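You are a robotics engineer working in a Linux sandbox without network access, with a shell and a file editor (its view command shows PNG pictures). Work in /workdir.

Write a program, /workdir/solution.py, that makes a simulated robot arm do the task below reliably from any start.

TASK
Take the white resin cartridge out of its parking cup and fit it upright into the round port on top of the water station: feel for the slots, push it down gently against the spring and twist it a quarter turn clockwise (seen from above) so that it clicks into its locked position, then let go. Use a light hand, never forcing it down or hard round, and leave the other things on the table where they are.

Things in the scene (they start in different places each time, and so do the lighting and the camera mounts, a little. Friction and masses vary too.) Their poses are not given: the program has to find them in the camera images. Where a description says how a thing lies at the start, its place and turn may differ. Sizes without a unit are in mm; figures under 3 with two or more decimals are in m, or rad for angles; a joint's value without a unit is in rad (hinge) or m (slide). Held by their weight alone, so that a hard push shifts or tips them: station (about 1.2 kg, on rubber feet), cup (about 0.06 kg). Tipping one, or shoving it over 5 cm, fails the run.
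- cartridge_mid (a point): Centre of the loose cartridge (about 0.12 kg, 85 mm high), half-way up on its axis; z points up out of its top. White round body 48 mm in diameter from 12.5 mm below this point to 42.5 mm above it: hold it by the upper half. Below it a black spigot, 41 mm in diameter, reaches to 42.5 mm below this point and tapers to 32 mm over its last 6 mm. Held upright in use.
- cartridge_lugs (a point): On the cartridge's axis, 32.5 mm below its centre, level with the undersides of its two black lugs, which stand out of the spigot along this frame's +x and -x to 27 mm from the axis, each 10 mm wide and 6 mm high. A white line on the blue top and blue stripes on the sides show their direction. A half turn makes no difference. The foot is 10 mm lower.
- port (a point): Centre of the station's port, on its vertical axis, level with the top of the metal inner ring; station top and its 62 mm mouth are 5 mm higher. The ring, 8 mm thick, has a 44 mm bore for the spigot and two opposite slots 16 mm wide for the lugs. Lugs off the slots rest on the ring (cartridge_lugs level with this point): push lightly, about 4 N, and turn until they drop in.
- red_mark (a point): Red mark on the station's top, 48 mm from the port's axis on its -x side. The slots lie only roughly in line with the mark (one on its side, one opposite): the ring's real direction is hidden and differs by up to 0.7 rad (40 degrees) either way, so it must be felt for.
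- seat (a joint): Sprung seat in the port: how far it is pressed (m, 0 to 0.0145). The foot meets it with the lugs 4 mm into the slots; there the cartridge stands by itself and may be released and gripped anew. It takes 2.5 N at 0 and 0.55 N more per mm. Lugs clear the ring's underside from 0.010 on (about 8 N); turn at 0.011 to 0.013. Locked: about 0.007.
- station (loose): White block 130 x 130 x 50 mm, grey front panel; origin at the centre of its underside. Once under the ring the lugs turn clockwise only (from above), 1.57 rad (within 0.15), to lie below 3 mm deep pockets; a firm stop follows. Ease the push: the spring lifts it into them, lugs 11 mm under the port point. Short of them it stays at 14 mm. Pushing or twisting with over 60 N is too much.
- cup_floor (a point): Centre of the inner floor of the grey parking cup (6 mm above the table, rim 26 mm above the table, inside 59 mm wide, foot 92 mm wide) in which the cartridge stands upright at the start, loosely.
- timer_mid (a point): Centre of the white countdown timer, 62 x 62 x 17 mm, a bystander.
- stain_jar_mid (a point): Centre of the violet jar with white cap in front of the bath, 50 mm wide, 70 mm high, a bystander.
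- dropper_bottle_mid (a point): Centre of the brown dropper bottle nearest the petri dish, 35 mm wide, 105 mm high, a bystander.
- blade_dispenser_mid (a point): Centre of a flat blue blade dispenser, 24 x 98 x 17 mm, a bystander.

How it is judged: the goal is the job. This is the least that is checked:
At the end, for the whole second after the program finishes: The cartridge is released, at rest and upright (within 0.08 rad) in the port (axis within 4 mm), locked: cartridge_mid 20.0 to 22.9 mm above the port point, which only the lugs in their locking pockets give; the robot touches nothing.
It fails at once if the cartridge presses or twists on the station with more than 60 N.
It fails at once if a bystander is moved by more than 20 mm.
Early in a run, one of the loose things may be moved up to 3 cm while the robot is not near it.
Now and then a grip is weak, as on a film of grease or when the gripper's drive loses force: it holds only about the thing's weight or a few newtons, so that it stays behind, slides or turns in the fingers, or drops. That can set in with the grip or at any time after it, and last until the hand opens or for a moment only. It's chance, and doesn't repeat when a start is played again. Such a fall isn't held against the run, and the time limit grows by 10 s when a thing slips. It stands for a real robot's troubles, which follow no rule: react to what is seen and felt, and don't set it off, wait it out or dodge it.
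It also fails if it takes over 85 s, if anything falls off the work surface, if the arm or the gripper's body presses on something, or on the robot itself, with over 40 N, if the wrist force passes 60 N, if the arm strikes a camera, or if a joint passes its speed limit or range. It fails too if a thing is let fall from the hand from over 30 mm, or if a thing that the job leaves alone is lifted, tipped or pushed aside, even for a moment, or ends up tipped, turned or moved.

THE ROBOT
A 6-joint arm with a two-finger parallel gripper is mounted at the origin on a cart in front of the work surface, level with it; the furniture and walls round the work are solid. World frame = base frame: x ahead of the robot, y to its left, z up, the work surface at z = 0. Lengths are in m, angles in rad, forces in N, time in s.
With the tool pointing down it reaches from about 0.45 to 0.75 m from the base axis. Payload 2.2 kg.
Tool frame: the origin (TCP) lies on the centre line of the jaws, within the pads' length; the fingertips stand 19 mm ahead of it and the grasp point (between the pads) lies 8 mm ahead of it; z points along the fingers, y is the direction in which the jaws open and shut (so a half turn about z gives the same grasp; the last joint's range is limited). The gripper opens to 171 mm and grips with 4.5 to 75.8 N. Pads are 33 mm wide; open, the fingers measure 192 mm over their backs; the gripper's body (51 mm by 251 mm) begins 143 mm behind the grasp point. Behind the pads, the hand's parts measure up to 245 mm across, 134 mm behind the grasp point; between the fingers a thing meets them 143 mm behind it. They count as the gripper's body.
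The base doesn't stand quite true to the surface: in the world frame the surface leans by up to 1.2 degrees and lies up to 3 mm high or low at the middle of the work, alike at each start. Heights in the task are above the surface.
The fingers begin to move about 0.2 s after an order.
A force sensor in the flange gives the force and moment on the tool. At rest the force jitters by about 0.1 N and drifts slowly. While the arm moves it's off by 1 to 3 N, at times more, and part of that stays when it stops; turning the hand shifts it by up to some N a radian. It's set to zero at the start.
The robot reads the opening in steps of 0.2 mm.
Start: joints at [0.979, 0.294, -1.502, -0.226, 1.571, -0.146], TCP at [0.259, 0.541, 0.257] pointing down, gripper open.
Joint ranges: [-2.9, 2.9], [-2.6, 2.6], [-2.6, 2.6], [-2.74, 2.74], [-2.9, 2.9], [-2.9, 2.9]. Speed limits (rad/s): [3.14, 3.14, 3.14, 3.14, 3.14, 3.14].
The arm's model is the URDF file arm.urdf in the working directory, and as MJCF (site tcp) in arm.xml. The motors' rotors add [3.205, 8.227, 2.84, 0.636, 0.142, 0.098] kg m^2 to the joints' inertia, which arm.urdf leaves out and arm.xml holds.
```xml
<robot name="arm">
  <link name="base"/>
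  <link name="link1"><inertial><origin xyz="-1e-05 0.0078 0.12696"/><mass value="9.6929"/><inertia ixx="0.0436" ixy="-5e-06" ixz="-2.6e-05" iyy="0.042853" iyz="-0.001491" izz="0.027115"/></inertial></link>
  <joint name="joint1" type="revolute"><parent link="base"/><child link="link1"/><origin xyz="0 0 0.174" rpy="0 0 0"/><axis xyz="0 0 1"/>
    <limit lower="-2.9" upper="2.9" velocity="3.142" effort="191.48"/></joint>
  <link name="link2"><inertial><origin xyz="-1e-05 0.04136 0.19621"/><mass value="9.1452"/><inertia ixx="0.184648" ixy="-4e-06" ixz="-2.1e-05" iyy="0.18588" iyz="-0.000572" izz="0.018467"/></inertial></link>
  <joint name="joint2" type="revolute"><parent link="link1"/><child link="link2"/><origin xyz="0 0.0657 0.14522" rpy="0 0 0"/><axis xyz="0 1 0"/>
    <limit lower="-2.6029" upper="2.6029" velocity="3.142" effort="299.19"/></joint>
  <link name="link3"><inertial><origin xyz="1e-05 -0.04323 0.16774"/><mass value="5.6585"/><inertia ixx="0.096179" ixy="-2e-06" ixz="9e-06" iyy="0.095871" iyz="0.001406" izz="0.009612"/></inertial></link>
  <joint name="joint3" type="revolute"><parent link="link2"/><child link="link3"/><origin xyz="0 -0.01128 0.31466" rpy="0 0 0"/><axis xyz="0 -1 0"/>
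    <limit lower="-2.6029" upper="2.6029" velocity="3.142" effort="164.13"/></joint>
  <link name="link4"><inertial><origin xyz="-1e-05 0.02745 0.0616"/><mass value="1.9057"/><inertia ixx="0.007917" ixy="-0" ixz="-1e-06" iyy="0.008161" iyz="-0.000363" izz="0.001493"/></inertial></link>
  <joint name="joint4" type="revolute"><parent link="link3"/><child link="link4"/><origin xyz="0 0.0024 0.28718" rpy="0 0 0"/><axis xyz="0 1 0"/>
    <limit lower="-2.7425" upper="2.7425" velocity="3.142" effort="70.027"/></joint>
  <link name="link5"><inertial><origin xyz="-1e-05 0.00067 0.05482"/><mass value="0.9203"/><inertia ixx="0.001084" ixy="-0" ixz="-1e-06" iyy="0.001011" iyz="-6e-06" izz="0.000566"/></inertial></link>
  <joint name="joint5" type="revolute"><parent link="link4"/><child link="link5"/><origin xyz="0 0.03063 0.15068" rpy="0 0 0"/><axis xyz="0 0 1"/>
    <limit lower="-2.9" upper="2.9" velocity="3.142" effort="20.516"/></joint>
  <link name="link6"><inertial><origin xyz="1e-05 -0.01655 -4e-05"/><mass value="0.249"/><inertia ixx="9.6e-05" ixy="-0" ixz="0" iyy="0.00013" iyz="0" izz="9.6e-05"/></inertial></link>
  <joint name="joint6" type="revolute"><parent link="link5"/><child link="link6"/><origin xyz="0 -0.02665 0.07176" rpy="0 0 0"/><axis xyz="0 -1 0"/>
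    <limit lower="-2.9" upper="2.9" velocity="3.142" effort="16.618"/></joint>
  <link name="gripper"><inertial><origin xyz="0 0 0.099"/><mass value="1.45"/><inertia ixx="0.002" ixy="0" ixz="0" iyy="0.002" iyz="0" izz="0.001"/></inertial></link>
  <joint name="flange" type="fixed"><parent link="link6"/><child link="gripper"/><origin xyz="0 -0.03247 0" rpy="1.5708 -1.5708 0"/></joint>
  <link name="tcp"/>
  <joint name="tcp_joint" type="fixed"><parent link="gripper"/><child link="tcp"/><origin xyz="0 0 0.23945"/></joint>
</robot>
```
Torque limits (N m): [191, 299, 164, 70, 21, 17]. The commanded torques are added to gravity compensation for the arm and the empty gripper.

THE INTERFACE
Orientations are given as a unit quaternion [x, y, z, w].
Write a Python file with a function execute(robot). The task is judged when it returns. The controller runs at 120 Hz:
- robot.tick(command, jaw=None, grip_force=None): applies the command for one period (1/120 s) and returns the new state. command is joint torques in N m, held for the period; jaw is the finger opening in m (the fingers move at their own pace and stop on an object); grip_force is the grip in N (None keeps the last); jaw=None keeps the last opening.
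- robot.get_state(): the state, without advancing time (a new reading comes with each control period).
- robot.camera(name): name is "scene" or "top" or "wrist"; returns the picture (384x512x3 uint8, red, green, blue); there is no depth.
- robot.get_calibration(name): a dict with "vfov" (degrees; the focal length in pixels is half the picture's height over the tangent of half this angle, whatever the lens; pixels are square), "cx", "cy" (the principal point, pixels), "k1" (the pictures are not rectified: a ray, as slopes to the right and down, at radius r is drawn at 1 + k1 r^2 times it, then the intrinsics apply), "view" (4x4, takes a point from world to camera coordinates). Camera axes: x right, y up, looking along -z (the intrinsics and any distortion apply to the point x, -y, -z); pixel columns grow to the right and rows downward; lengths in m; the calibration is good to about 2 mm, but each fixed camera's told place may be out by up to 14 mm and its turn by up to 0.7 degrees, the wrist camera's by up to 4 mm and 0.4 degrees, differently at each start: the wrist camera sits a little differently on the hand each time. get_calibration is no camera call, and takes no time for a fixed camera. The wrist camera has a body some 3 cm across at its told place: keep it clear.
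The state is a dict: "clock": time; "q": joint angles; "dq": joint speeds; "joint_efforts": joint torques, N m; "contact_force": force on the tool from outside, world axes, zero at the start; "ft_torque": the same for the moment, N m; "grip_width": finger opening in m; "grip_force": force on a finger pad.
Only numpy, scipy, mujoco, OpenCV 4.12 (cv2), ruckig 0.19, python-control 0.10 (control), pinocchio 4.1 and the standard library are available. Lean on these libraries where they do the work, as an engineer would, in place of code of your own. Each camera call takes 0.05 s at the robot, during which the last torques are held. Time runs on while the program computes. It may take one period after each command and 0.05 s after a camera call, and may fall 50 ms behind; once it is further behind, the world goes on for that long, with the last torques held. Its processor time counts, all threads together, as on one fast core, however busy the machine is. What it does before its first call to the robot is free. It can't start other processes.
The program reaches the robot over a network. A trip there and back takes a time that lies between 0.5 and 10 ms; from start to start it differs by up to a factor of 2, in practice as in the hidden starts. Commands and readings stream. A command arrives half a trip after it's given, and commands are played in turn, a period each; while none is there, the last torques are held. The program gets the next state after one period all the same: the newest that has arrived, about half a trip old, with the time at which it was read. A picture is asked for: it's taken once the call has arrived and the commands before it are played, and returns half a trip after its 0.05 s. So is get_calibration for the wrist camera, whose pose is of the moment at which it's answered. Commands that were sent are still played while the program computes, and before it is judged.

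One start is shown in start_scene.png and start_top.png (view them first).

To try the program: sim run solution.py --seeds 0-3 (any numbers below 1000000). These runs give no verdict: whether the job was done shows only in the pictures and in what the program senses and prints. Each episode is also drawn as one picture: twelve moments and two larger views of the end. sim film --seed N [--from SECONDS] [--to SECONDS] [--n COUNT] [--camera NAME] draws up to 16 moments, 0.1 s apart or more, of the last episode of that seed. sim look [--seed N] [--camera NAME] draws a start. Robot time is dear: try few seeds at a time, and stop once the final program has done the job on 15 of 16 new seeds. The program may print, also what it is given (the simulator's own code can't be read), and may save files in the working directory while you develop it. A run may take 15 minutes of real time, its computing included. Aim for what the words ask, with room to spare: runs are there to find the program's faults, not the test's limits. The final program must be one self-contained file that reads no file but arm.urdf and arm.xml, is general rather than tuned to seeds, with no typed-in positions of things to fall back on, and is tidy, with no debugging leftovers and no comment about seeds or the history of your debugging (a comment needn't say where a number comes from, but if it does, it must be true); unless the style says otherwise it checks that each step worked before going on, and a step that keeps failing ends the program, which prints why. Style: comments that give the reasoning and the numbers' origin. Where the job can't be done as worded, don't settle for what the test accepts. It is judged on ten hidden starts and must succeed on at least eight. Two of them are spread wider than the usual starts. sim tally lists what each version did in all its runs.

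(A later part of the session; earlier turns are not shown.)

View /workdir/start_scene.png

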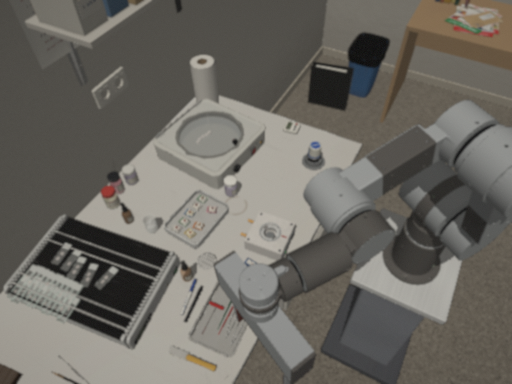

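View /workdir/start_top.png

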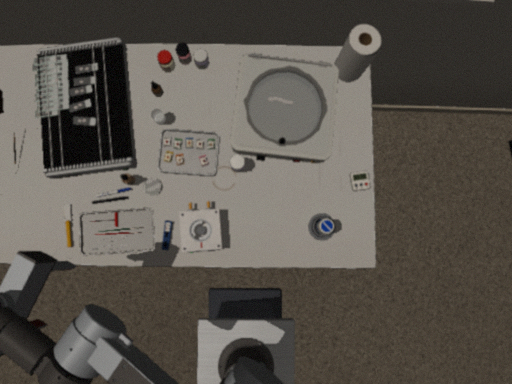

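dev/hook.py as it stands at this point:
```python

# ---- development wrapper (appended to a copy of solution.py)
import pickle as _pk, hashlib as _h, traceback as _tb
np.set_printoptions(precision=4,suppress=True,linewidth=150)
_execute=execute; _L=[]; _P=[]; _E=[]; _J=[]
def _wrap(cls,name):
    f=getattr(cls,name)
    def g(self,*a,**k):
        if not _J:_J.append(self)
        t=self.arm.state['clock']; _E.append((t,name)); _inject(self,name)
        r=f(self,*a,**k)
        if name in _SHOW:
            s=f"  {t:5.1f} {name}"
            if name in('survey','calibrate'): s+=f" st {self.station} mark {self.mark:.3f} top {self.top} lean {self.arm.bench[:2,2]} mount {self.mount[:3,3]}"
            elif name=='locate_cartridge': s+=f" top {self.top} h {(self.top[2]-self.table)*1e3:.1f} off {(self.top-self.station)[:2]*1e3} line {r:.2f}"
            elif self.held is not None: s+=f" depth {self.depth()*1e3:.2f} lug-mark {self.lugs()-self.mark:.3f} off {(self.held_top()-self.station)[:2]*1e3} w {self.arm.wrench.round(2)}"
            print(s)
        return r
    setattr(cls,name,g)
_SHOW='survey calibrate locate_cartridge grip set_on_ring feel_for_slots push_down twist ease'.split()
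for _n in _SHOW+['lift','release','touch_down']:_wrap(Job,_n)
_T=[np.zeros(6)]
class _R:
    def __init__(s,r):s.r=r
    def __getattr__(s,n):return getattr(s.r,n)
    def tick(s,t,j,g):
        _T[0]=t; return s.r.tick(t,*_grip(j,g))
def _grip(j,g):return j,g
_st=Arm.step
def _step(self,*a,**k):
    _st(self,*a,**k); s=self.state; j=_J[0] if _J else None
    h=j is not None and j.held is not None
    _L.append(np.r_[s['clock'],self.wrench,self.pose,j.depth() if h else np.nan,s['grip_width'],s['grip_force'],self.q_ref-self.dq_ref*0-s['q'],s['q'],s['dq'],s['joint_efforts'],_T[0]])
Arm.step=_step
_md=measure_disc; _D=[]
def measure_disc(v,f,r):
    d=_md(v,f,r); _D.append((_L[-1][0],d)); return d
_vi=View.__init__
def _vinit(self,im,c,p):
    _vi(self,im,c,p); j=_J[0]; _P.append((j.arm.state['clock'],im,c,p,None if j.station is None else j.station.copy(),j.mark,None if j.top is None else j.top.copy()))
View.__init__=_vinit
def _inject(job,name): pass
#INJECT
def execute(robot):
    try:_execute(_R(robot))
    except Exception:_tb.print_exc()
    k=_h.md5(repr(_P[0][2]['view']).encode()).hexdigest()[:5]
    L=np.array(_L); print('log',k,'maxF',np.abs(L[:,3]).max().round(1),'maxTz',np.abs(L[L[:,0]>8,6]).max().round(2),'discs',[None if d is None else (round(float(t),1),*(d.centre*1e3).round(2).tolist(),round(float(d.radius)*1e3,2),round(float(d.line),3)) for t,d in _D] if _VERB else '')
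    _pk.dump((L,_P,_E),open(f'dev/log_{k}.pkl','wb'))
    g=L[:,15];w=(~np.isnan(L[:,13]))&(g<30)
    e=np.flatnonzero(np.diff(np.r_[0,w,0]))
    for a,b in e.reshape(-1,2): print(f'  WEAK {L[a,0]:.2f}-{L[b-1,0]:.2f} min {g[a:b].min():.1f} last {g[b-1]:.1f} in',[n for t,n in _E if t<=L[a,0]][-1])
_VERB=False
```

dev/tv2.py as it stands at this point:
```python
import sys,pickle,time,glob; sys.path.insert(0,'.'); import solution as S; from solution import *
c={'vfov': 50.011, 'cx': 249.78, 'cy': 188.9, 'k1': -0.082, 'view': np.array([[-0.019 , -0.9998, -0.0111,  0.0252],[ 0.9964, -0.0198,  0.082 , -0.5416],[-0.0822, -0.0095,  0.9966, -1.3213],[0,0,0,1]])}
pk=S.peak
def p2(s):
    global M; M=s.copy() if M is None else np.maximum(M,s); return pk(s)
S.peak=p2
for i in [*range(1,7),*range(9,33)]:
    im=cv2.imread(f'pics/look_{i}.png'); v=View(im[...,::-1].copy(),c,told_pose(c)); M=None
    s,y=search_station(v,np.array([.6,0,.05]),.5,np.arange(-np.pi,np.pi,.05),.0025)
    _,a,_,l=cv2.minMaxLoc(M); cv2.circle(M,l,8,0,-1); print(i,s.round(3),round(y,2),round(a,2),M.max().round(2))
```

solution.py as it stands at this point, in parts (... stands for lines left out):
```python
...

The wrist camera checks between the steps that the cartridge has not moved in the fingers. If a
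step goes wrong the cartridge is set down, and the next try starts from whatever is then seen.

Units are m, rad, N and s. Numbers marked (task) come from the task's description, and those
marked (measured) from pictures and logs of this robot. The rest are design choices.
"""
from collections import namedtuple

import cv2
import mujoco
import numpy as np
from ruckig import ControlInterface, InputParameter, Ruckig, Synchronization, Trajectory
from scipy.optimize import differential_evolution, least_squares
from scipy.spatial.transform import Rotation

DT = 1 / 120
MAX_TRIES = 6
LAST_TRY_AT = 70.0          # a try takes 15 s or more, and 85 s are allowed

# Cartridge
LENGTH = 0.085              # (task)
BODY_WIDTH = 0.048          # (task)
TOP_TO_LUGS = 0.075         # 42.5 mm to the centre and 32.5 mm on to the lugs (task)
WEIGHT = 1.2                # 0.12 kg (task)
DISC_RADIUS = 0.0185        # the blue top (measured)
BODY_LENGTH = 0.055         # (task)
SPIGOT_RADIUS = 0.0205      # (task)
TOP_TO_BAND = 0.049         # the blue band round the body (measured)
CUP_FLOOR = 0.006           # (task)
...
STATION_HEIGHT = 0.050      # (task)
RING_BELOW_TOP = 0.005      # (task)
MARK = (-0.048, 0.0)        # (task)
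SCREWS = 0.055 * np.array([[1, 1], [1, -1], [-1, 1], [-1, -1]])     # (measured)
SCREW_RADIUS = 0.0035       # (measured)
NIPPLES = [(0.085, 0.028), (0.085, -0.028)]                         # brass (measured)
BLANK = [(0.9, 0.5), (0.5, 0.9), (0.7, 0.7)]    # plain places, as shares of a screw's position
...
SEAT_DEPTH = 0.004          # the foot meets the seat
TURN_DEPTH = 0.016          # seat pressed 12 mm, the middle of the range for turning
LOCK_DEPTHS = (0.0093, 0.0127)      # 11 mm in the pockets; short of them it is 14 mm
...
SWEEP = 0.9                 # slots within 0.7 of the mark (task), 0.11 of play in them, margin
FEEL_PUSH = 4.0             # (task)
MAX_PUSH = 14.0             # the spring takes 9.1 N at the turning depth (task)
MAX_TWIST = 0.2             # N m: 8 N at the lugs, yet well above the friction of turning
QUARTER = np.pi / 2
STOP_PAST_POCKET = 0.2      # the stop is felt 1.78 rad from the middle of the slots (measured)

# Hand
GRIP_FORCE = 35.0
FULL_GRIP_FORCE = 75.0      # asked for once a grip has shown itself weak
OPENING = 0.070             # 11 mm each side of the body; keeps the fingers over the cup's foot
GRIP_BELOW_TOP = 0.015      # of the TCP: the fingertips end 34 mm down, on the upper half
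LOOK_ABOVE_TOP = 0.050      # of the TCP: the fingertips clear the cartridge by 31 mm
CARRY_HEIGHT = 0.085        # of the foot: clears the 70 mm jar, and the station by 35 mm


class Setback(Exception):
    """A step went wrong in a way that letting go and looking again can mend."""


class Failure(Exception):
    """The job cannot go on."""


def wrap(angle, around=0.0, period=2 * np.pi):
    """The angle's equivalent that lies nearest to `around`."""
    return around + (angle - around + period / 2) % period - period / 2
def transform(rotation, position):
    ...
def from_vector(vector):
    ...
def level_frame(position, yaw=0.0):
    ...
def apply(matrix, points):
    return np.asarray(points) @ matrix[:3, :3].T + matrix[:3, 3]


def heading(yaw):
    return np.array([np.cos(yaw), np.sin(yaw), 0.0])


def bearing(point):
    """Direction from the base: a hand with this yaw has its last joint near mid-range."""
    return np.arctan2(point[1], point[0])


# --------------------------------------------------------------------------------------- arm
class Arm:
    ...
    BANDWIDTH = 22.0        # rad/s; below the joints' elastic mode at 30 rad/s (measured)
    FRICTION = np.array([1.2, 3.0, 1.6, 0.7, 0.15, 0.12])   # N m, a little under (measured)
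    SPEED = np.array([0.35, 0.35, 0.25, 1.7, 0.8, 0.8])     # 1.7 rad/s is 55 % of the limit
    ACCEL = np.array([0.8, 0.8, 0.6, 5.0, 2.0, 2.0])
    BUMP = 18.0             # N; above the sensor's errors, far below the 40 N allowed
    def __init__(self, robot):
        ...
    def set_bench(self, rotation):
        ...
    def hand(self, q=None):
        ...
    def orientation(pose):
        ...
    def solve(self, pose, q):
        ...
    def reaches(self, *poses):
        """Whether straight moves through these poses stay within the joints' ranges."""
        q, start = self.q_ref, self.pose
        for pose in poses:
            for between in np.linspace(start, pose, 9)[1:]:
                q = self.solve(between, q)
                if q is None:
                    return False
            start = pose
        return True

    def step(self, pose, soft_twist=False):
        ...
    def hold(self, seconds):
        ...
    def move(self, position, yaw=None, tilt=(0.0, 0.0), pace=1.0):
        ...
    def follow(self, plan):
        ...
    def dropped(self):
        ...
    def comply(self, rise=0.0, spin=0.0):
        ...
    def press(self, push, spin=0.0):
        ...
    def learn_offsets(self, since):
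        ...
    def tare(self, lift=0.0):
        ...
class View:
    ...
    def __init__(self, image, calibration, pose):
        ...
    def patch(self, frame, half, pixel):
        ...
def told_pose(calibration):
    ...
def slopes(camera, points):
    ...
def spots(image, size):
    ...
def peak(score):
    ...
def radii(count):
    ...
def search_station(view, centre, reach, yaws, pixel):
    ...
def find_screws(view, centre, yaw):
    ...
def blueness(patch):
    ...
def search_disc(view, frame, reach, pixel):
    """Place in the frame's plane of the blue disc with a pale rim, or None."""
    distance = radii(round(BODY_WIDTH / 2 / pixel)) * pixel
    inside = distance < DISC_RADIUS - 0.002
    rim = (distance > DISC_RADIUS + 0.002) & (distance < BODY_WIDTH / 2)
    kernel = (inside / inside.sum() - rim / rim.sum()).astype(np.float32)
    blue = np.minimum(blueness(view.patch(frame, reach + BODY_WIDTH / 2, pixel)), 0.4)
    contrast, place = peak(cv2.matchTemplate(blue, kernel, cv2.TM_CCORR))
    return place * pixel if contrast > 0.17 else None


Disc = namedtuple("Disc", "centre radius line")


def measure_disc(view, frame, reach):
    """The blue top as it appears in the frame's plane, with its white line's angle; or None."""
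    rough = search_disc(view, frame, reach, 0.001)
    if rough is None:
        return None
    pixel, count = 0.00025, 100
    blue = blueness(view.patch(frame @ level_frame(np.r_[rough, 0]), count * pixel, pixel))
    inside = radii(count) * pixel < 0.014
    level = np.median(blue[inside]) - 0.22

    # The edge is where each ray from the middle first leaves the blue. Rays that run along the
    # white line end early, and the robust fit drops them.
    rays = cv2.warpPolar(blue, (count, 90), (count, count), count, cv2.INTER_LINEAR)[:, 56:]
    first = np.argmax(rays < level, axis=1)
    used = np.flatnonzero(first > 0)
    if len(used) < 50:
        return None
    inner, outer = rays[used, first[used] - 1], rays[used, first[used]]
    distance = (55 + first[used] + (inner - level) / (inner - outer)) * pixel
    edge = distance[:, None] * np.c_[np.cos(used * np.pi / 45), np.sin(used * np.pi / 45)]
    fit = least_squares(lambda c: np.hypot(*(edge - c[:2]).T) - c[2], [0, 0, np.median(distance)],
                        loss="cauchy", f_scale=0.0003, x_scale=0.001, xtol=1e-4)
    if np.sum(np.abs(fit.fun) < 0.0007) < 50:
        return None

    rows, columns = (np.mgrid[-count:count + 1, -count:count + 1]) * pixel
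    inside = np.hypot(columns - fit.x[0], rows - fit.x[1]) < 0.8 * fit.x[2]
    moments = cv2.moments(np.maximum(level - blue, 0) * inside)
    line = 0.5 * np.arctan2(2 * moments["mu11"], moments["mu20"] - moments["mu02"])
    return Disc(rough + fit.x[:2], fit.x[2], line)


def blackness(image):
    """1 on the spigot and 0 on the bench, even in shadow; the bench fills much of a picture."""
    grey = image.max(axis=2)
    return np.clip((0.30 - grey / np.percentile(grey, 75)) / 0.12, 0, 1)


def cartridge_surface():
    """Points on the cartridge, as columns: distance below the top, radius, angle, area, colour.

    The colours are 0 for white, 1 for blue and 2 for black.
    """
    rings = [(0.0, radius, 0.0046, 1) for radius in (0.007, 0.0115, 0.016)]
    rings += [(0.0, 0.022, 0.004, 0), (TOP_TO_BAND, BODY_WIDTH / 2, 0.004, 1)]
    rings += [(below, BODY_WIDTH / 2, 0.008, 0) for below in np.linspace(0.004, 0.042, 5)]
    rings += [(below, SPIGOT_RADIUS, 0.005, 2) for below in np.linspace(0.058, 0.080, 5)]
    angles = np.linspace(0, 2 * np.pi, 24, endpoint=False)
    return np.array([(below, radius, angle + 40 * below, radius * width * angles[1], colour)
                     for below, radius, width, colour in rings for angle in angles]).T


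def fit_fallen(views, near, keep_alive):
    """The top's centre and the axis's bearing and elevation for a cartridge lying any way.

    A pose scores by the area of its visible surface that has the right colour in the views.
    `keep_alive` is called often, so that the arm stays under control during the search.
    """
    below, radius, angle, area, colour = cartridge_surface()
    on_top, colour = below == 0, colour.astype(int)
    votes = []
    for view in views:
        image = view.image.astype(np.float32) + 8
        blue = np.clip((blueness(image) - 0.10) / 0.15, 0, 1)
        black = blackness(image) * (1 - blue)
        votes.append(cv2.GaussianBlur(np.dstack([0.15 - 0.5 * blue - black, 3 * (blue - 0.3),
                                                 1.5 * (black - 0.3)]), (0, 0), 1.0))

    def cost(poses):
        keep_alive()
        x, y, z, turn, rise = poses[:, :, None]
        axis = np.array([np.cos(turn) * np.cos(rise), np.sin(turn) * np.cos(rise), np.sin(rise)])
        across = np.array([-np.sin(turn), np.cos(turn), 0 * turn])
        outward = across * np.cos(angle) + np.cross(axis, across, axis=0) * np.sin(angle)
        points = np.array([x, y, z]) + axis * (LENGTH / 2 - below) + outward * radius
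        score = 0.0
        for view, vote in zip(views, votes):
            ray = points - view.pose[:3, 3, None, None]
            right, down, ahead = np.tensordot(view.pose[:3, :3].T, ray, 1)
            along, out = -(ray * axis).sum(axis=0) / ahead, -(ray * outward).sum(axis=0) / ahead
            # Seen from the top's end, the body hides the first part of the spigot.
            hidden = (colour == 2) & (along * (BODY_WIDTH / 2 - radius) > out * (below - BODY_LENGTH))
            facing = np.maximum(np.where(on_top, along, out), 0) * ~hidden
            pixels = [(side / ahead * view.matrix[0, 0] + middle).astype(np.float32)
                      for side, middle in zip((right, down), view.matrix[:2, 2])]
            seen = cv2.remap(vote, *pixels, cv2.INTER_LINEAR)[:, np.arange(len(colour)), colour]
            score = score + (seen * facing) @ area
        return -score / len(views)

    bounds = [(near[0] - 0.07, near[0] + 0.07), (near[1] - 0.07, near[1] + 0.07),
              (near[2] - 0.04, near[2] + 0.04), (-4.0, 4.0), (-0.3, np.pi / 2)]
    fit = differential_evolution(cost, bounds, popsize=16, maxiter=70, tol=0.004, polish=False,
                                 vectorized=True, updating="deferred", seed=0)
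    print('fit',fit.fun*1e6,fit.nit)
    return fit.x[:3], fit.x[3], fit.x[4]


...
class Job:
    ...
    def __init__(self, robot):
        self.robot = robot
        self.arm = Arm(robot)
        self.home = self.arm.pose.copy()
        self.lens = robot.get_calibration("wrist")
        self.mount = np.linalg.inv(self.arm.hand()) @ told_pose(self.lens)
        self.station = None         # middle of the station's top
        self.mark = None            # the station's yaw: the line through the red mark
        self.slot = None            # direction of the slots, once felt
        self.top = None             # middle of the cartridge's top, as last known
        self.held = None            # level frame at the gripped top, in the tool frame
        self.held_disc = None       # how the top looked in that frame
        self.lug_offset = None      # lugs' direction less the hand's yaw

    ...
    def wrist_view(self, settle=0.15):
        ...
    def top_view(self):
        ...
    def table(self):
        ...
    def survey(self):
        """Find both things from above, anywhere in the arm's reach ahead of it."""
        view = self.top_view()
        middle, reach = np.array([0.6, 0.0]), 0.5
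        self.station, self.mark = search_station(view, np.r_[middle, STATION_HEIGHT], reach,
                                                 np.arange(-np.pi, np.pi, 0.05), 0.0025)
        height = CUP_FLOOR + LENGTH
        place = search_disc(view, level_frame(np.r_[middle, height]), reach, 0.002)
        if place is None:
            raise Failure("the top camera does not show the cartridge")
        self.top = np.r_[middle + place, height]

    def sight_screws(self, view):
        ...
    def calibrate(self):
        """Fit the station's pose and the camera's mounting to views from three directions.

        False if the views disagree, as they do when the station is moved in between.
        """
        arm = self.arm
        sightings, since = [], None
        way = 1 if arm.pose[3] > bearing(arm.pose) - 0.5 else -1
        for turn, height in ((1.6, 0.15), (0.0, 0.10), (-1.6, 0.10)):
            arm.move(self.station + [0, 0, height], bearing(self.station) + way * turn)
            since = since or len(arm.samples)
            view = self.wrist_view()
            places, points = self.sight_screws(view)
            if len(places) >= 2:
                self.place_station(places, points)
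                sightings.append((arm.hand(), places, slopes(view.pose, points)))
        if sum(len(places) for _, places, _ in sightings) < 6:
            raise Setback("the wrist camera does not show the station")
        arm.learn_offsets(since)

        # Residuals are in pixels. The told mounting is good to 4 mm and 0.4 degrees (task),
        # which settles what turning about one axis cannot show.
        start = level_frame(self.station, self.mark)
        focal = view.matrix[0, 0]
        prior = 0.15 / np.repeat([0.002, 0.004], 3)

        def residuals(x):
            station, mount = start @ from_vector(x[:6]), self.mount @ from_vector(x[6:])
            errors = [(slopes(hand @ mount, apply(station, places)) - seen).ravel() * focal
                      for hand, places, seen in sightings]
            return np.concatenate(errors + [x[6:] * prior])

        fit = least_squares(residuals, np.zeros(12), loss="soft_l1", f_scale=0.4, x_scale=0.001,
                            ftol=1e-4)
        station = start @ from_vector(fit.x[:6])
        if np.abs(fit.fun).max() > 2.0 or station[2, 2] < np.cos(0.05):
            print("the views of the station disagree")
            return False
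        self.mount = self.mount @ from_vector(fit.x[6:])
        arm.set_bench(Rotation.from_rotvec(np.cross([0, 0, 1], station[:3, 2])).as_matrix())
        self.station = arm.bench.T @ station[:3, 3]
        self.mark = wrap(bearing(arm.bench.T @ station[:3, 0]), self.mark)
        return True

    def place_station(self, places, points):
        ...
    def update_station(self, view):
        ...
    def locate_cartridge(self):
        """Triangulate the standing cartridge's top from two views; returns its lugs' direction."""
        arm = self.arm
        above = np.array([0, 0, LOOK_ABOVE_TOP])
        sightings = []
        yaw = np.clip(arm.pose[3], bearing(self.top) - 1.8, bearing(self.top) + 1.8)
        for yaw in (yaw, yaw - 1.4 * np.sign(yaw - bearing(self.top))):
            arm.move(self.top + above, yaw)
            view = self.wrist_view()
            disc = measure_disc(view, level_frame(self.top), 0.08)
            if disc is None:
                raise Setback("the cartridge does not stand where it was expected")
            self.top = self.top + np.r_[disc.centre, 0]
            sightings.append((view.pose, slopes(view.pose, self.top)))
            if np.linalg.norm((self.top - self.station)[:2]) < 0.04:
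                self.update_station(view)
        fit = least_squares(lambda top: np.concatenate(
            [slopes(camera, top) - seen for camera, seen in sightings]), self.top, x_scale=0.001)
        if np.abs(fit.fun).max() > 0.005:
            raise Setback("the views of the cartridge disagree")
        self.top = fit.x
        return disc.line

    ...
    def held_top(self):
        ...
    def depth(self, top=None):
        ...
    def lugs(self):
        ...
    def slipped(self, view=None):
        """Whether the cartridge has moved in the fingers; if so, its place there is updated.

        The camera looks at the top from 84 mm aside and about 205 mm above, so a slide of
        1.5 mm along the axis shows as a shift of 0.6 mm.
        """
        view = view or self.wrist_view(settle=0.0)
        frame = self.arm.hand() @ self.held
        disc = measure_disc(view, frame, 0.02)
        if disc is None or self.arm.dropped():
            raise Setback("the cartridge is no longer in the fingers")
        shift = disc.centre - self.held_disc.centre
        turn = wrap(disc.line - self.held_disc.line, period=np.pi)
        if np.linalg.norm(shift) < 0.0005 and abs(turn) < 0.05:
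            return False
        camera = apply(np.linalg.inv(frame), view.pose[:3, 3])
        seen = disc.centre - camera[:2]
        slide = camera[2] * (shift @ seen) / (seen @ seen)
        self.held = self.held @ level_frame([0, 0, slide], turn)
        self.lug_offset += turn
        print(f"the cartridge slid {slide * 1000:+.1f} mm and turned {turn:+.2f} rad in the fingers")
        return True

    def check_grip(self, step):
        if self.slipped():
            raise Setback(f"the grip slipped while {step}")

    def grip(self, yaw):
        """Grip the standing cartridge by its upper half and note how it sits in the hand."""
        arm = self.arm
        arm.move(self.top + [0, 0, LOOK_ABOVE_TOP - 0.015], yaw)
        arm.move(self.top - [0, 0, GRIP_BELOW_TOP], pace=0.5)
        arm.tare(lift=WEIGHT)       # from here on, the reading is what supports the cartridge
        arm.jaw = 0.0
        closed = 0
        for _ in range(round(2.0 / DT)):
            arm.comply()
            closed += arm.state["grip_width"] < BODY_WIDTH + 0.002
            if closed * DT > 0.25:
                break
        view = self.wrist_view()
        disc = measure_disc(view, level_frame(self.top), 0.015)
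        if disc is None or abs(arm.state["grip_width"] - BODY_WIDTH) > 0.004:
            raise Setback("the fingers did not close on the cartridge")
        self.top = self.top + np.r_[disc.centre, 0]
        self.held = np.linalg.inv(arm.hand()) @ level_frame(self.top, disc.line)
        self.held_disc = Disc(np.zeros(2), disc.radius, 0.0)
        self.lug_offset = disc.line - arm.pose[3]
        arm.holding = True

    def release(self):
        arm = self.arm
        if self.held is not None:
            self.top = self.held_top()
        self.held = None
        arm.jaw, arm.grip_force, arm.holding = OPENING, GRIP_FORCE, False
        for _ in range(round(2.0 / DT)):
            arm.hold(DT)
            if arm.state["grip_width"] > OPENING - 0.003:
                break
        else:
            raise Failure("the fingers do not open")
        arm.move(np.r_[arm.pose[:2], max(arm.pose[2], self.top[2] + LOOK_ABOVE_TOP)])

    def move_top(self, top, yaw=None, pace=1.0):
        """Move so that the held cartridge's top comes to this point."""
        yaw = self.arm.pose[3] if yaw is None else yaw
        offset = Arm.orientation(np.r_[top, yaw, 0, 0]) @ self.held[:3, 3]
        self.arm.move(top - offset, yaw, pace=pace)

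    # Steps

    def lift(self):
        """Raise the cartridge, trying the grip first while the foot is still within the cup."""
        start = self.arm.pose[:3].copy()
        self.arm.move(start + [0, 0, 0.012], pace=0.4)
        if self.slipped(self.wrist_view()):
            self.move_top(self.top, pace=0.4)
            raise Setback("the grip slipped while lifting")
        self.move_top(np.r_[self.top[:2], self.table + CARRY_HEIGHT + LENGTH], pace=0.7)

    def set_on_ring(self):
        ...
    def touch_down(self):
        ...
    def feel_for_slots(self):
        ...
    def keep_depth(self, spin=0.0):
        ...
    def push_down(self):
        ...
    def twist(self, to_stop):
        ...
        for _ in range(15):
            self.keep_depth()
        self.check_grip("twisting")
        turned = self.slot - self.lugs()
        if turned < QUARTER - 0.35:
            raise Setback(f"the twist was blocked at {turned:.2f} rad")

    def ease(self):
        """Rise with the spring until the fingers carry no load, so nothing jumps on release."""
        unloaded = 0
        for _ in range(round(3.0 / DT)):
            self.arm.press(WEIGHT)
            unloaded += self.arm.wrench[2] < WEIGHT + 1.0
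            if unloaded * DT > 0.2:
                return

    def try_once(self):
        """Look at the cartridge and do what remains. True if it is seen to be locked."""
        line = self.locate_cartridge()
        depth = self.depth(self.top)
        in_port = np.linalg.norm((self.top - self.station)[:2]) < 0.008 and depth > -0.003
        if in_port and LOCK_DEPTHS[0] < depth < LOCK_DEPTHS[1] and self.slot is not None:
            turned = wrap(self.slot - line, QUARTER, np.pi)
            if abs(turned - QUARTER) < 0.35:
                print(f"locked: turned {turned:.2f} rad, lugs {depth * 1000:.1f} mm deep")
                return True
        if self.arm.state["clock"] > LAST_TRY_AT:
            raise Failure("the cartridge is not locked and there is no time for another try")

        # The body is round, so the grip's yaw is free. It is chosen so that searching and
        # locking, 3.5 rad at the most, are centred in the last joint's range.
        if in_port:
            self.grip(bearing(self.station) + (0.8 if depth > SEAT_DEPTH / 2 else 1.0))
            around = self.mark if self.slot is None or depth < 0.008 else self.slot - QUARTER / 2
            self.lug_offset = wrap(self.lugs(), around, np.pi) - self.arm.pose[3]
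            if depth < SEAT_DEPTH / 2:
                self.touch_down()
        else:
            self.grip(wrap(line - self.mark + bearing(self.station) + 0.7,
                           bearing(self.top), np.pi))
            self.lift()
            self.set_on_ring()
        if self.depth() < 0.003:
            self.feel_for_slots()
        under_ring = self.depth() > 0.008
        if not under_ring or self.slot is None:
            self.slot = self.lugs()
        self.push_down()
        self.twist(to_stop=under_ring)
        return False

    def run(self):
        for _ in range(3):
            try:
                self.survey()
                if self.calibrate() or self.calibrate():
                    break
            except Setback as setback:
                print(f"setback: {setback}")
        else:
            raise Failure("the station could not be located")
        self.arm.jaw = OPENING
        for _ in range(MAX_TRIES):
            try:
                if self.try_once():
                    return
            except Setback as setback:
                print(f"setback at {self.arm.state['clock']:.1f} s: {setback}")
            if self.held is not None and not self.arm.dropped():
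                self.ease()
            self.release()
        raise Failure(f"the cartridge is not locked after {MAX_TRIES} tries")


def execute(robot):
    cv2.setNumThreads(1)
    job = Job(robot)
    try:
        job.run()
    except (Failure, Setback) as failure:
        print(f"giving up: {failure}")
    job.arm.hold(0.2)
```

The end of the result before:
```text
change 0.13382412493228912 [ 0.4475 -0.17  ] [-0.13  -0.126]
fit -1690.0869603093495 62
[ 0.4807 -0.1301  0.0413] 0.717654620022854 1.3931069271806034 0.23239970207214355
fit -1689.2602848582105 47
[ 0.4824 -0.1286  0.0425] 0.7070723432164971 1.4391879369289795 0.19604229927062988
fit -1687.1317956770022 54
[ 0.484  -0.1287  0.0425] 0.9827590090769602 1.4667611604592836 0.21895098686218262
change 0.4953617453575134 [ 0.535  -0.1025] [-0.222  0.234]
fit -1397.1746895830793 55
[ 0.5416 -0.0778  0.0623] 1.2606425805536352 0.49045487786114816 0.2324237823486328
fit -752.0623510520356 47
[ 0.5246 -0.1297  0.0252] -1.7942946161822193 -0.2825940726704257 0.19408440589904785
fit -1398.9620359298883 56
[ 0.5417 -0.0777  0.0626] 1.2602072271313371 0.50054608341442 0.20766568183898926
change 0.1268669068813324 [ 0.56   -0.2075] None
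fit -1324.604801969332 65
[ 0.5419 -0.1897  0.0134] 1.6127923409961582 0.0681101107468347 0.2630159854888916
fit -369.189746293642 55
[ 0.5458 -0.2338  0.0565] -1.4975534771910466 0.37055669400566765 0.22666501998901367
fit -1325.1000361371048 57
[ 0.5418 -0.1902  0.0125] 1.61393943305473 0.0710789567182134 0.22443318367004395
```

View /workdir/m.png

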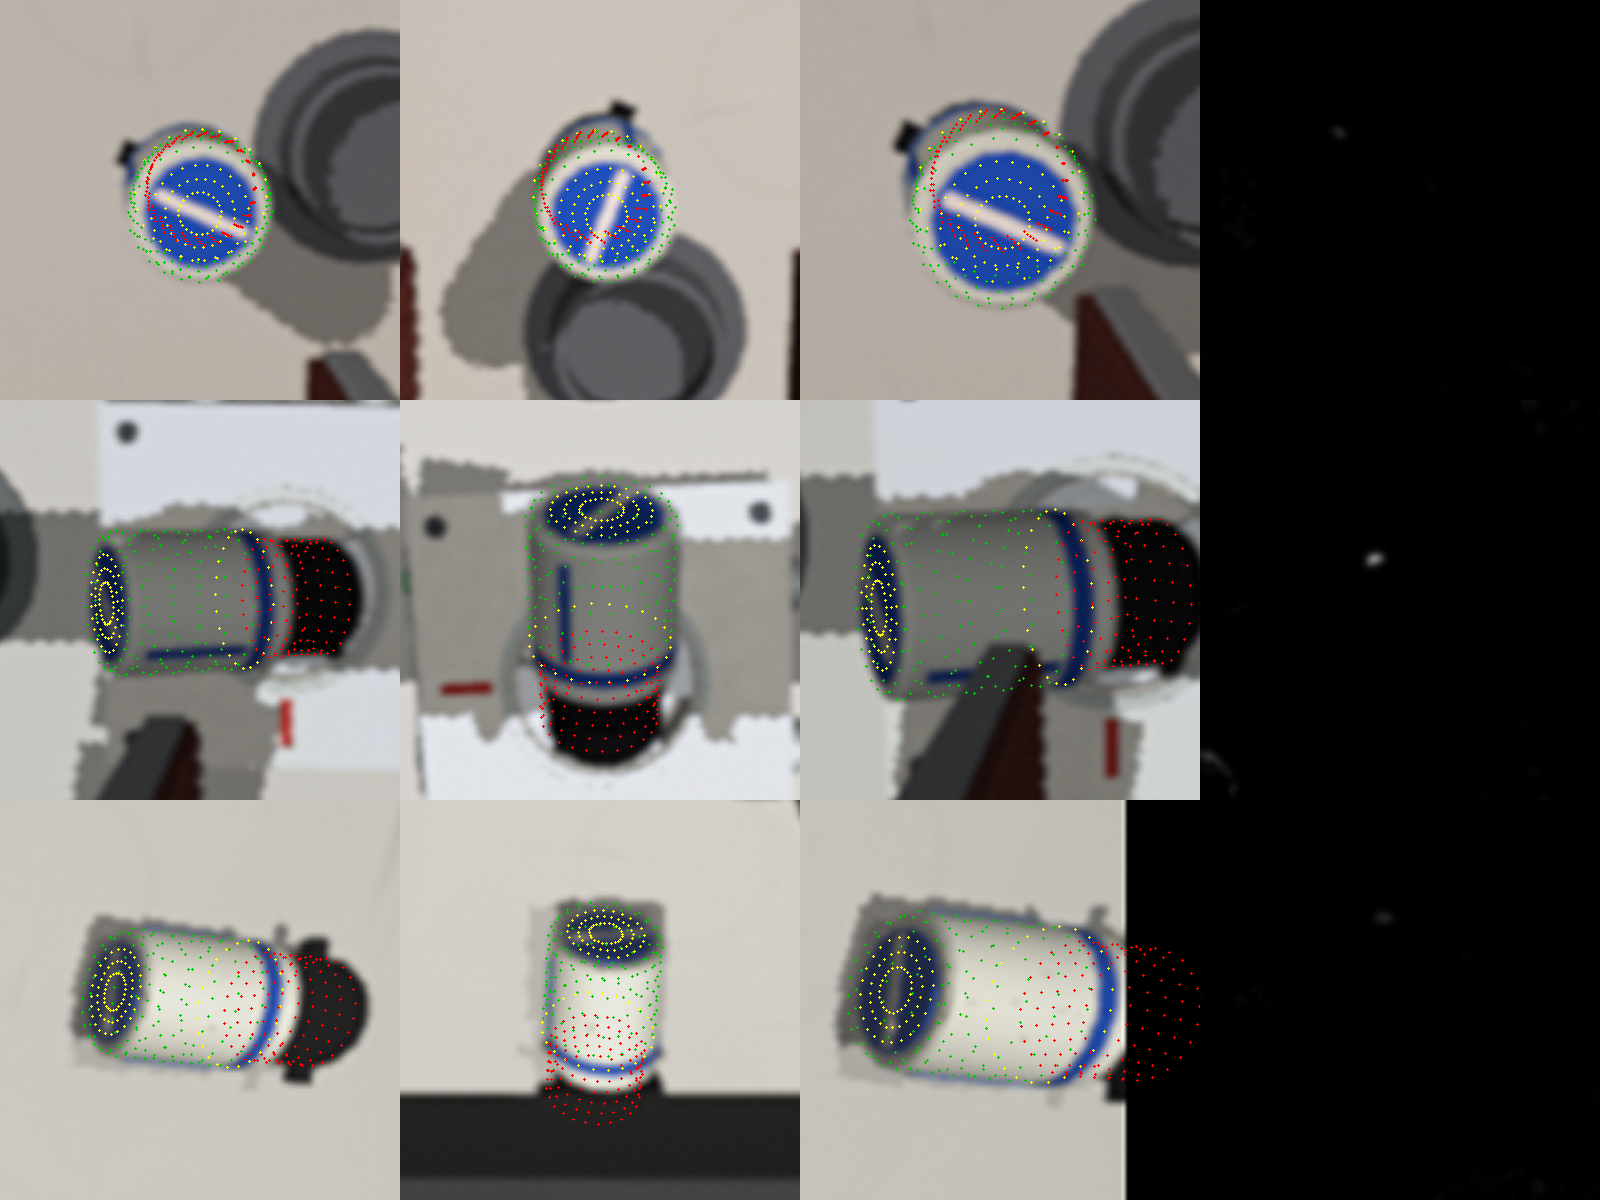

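```bash
cd /workdir; python3 - <<'E'
s=open('solution.py').read()
def rep(a,b):
    global s
    assert a in s,a
    s=s.replace(a,b)
rep("def fit_fallen(views, near, keep_alive):\n    \"\"\"The top's centre and the axis's bearing and elevation for a cartridge lying any way.",
    "def fit_fallen(views, near, table, keep_alive):\n    \"\"\"Centre, and bearing and elevation of the axis, of a cartridge lying any way; or None.")
a=s.index("    bounds = [(near"); b=s.index("\n\n# ------",a)
s=s[:a]+'''    # One search per third of the circle, because a single one can settle on the wrong end.
    place = [(near[0] - 0.08, near[0] + 0.08), (near[1] - 0.08, near[1] + 0.08),
             (table + BODY_WIDTH / 2 - 0.001, table + STATION_HEIGHT + LENGTH / 2)]
    fits = [differential_evolution(cost, place + [(turn - 1.3, turn + 1.3), (-0.3, np.pi / 2)],
                                   popsize=16, maxiter=70, tol=0.004, polish=False, seed=0,
                                   vectorized=True, updating="deferred")
            for turn in np.radians([-120, 0, 120])]
    best = min(fits, key=lambda fit: fit.fun)
    # True poses score about 0.0014, and wrong ones under 0.0008 (measured).
    return (best.x[:3], best.x[3], best.x[4]) if -best.fun > 0.0008 else None
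'''+s[b:]
a=s.index("def blackness"); b=s.index("def cartridge_surface")
s=s[:a]+s[b:]
rep('''        black = blackness(image) * (1 - blue)
''','''        grey = image.max(axis=2)    # its upper quartile is the bench's brightness
        black = np.clip((0.30 - grey / np.percentile(grey, 75)) / 0.12, 0, 1) * (1 - blue)
''')
rep("if contrast > 0.17 else","if contrast > 0.2 else")
rep('''class Failure(Exception):''','''class Missing(Setback):
    """The cartridge does not stand where it was expected."""


class Failure(Exception):''')
rep('''raise Setback("the cartridge does not stand where it was expected")''','''raise Missing("the cartridge does not stand where it was expected")''')
rep('''        view = self.top_view()
        middle, reach = np.array([0.6, 0.0]), 0.5
        self.station, self.mark = search_station(view, np.r_[middle, STATION_HEIGHT], reach,
                                                 np.arange(-np.pi, np.pi, 0.05), 0.0025)
        height = CUP_FLOOR + LENGTH
        place = search_disc(view, level_frame(np.r_[middle, height]), reach, 0.002)
        if place is None:
            raise Failure("the top camera does not show the cartridge")
        self.top = np.r_[middle + place, height]
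''','''        view = self.top_view()
        self.first_picture = view.image
        self.station, self.mark = search_station(view, np.r_[AREA, STATION_HEIGHT], AREA_REACH,
                                                 np.arange(-np.pi, np.pi, 0.05), 0.0025)
        height = CUP_FLOOR + LENGTH
        place = search_disc(view, level_frame(np.r_[AREA, height]), AREA_REACH, 0.002)
        if place is None:
            raise Failure("the top camera does not show the cartridge")
        self.top = np.r_[AREA + place, height]
''')
rep("Find both things from above, anywhere in the arm's reach ahead of it.","Find the station and the cartridge roughly, from above.")
rep("\n# Cartridge\n","""
# The square searched from above: middle and half width. It covers the reach ahead of the arm.
AREA, AREA_REACH = np.array([0.6, 0.0]), 0.5

# Cartridge
""")
rep("        self.station = None  ","        self.first_picture = None   # from the top camera, to see later what has changed\n        self.station = None  ")
rep('''def bearing(point):''','''def lean(direction, angle):
    """The tilt that makes the hand lean over towards a direction."""
    return angle * heading(direction + np.pi / 2)[:2]


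def bearing(point):''')
rep('''        """Whether straight moves through these poses stay within the joints' ranges."""''','''        """Whether straight moves through these poses are safe for the arm.

        Its joints must stay in range, its wrist clear of the singularity where joint 5 is at
        0 or pi, and the wrist's first joint well above the bench.
        """''')
rep('''                if q is None:
                    return False
''','''                if q is None or np.sin(q[4]) < 0.35 or self.data.body("link4").xpos[2] < 0.17:
                    return False
''')
# grip split
a=s.index("        arm.tare(lift=WEIGHT)"); b=s.index("        view = self.wrist_view()\n        disc = measure_disc(view, level_frame(self.top), 0.015)")
s=s[:a]+"        self.close()\n"+s[b:]
rep('''        view = self.wrist_view()
        disc = measure_disc(view, level_frame(self.top), 0.015)
        if disc is None or abs(arm.state["grip_width"] - BODY_WIDTH) > 0.004:
            raise Setback("the fingers did not close on the cartridge")
''','''        disc = measure_disc(self.wrist_view(), level_frame(self.top), 0.015)
        if disc is None:
            raise Setback("the cartridge is not upright in the fingers")
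''')
rep('''        self.lug_offset = disc.line - arm.pose[3]
        arm.holding = True
''','''        self.lug_offset = disc.line - arm.pose[3]
''')
rep('''    def grip(self, yaw):''','''    def close(self):
        arm = self.arm
        arm.tare(lift=WEIGHT)       # from here on, the reading is what supports the cartridge
        arm.jaw = 0.0
        closed = 0
        for _ in range(round(2.0 / DT)):
            arm.comply()
            closed += arm.state["grip_width"] < BODY_WIDTH + 0.002
            if closed * DT > 0.25:
                break
        if abs(arm.state["grip_width"] - BODY_WIDTH) > 0.004:
            raise Setback("the fingers did not close on the cartridge")
        arm.holding = True

    def grip(self, yaw):''')
rep('''        self.held_disc = Disc(np.zeros(2), disc.radius, 0.0)
''','')
rep("        self.held_disc = None       # how the top looked in that frame\n","")
rep("# level frame at the gripped top, in the tool frame","# frame of the gripped top (x along the lugs) in the tool frame")
rep('''        shift = disc.centre - self.held_disc.centre
        turn = wrap(disc.line - self.held_disc.line, period=np.pi)
''','''        shift, turn = disc
''')
rep('"centre radius line"','"centre line"'); rep("Disc(rough + fit.x[:2], fit.x[2], line)","Disc(rough + fit.x[:2], line)")
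a=s.index("    def release"); b=s.index("    # Steps")
s=s[:a]+'''    def release(self):
        """Let go, having first brought the cartridge to rest if it is held, and rise clear."""
        arm = self.arm
        if self.held is not None:
            if not arm.dropped():
                self.ease()
            self.top = self.held_top()
            if arm.dropped():       # look for it first right below, at about the port's height
                self.top[2] = self.station[2] + TOP_TO_LUGS - RING_BELOW_TOP
        self.held = None
        arm.jaw, arm.grip_force, arm.holding = OPENING, GRIP_FORCE, False
        for _ in range(round(2.0 / DT)):
            arm.hold(DT)
            if arm.state["grip_width"] > OPENING - 0.003:
                break
        else:
            raise Failure("the fingers do not open")
        clear = max(arm.pose[2], self.top[2] + LOOK_ABOVE_TOP, self.table + 0.13)
        arm.move(np.r_[arm.pose[:2], clear], tilt=arm.pose[4:])

    def move_top(self, top, yaw=None, tilt=(0.0, 0.0), pace=1.0):
        """Move so that the held cartridge's top comes to this point."""
        yaw = self.arm.pose[3] if yaw is None else yaw
        offset = Arm.orientation(np.r_[top, yaw, tilt]) @ self.held[:3, 3]
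        self.arm.move(top - offset, yaw, tilt, pace)

'''+s[b:]
a=s.index("    def ease"); b=s.index("    def try_once")
s=s[:a]+'''    def ease(self):
        """Rise with the spring, or sink onto what is below, until the fingers carry no load.

        Then nothing jumps or falls when they open.
        """
        arm = self.arm
        unloaded = 0
        for _ in range(round(20.0 / DT)):
            hanging = arm.wrench[2] < 0.5 and self.held_top()[2] > self.table + LENGTH + 0.01 \\
                and self.depth() < -0.003
            arm.press(FEEL_PUSH if hanging else WEIGHT)
            unloaded += not hanging and arm.wrench[2] < WEIGHT + 1.0
            if unloaded * DT > 0.2 or arm.dropped():
                return
        raise Failure("the cartridge could not be brought to rest")

    # After a fall

    def find_again(self):
        """Look for the cartridge from above and, unless it landed upright, stand it up."""
        arm = self.arm
        view = self.top_view()
        height = self.table + LENGTH
        place = search_disc(view, level_frame(np.r_[AREA, height]), AREA_REACH, 0.002)
        if place is None:
            # Its spigot is where the picture has darkened most; shadows darken by less than 0.7.
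            frame = level_frame(np.r_[AREA, self.table + BODY_WIDTH / 2])
            now = view.patch(frame, AREA_REACH, 0.0025).max(axis=2)
            view.image = self.first_picture
            darkened = np.log(view.patch(frame, AREA_REACH, 0.0025).max(axis=2) / now)
            place = peak(cv2.GaussianBlur(np.maximum(darkened - 0.7, 0), (0, 0), 4))[1] * 0.0025
        self.top = np.r_[AREA + place, height]

        arm.jaw = WIDE_OPEN
        views = []
        for turn in (1.5, 0.0, -1.5):
            arm.move(np.r_[self.top[:2], self.table + 0.19], bearing(self.top) + turn)
            views.append(self.wrist_view())
        arm.jaw = OPENING
        fallen = fit_fallen(views, self.top, self.table, lambda: arm.hold(DT))
        if fallen is None:
            raise Failure("the cartridge is nowhere to be seen")
        centre, direction, elevation = fallen
        axis = heading(direction) * np.cos(elevation) + [0, 0, np.sin(elevation)]
        self.top = centre + axis * LENGTH / 2
        if elevation < QUARTER - 0.25:
            print(f"the cartridge leans by {QUARTER - elevation:.2f} rad: standing it up")
            self.stand_up(axis, direction, QUARTER - elevation)

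    def stand_up(self, axis, direction, slant):
        """Grip the fallen cartridge across its body and stand it on the ring.

        The hand cannot lie flat this near the bench, so the slant is shared out: it leans
        towards the cartridge's top to grip, and the other way, sideways to the arm, to put down.
        """
        arm = self.arm
        high = self.table + 0.18
        for share, half_turns, side in product((0.4, 0.25), (0, -1, 1), (-1, 1)):
            yaw = wrap(direction + half_turns * np.pi, bearing(self.top))
            pick = np.r_[self.top - 0.02 * axis, yaw, lean(direction, share * slant)]
            # With the axis only 8 mm inside the fingertips, their corners clear the bench.
            pick[:3] -= 0.011 * Arm.orientation(pick)[:, 2]
            over = np.r_[pick[:2], high, pick[3:]]
            final = bearing(self.station) + side * QUARTER
            put = np.r_[self.station[:2], high, wrap(final + half_turns * np.pi, yaw),
                        lean(final, (share - 1) * slant)]
            if arm.reaches(over, pick, over, put, put - [0, 0, 0.09, 0, 0, 0]):
                break
        else:
            raise Failure("the fallen cartridge lies where the hand cannot grip it")
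        arm.move(over[:3], yaw, over[4:], pace=0.7)
        arm.move(pick[:3], yaw, pick[4:], pace=0.4)
        self.close()
        self.held = np.linalg.inv(arm.hand()) @ level_frame(self.top)
        arm.move(over[:3], yaw, over[4:], pace=0.5)
        self.move_top(self.station + [0, 0, LENGTH + 0.05], put[3], put[4:], pace=0.6)
        self.move_top(self.station + [0, 0, LENGTH + 0.008], put[3], put[4:], pace=0.5)
        arm.tare()
        self.touch_down()

    # The whole job

'''+s[b:]
rep("import namedtuple\n","import namedtuple\nfrom itertools import product\n")
rep("OPENING = 0.070 ","WIDE_OPEN = 0.170           # fingers out of the wrist camera's way\nOPENING = 0.070 ")
a=s.index("        for _ in range(MAX_TRIES)"); b=s.index('''        raise Failure(f"the cartridge is not locked after''')
s=s[:a]+'''        missing = False
        for _ in range(MAX_TRIES):
            try:
                if missing:
                    missing = False
                    self.find_again()
                elif self.try_once():
                    return
            except Setback as setback:
                print(f"setback at {self.arm.state['clock']:.1f} s: {setback}")
                missing = isinstance(setback, Missing)
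            self.release()
'''+s[b:]
rep("MAX_TRIES = 6","MAX_TRIES = 10")
open('solution.py','w').write(s)
s=open('dev/hook.py').read()
rep("round(float(d.radius)*1e3,2),","")
rep("elif self.held is not None: s+=","elif name in('find_again','stand_up'): s+=f' top {self.top-[0,0,self.table]} '+(f'depth {self.depth()*1e3:.1f} off {(self.held_top()-self.station)[:2]*1e3} w {self.arm.wrench.round(1)}' if self.held is not None else '')\n            elif self.held is not None and self.lug_offset is not None: s+=")
rep("twist ease'","twist ease find_again stand_up'")
rep("_vi=View","""_ff=fit_fallen
def fit_fallen(*a):
    r=_ff(*a); print('  fit',r,'table',a[2],'near',a[1]); return r
_vi=View""")
open('dev/hook.py','w').write(s)
E
head -6 dev/inj_drop0.py > dev/inj_drop.py
cat > dev/tc.py <<'E'
import sys,pickle,glob; sys.path.insert(0,'.'); import solution as S; from solution import *
pk=S.peak
def p2(s):
    r=pk(s); print(round(r[0],2),end=' '); return r
S.peak=p2
c={'vfov': 50.011, 'cx': 249.78, 'cy': 188.9, 'k1': -0.082, 'view': np.array([[-0.019 , -0.9998, -0.0111,  0.0252],[ 0.9964, -0.0198,  0.082 , -0.5416],[-0.0822, -0.0095,  0.9966, -1.3213],[0,0,0,1]])}
for i in [*range(1,7),*range(9,33)]: search_disc(View(cv2.imread(f'pics/look_{i}.png')[...,::-1].copy(),c,told_pose(c)),level_frame([.6,0,.091]),.5,.002)
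print()
for k in ('29897','34ff5','bbb42'):
    L,p,E=pickle.load(open(f'dev/log_{k}.pkl','rb')); search_disc(View(*p[-1][1:4]),level_frame([.6,0,.091]),.5,.002)
print()
for k in ('29897','34ff5','bbb42','944c2'):
    L,p,E=pickle.load(open(f'dev/log_{k}.pkl','rb'))
    for x in p[1:]: search_disc(View(*x[1:4]),level_frame(x[6]),.08,.001)
    print()
E
python3 dev/tc.py
```

```text
0.36 0.32 0.31 0.32 0.32 0.3 0.31 0.31 0.32 0.32 0.34 0.31 0.3 0.34 0.3 0.33 0.33 0.34 0.27 0.33 0.29 0.33 0.38 0.3 0.31 0.29 0.33 0.3 0.34 0.32 
0.35 0.21 0.13 
0.01 0.09 0.0 0.01 0.02 0.0 0.37 0.37 0.38 0.36 0.28 0.27 0.25 0.36 
0.32 0.33 0.04 0.33 0.34 0.35 0.32 0.05 0.09 0.13 0.09 0.06 
0.04 0.35 0.05 0.36 0.36 0.37 0.35 0.07 0.07 0.07 0.05 
0.05 0.37 0.02 0.32 0.0 0.0 0.0 0.32 0.05 0.39 0.02 0.4 0.4 0.41 0.39 0.39 0.4 0.4 0.39 0.08 0.01 0.01 0.01 0.02 0.4 0.38
```

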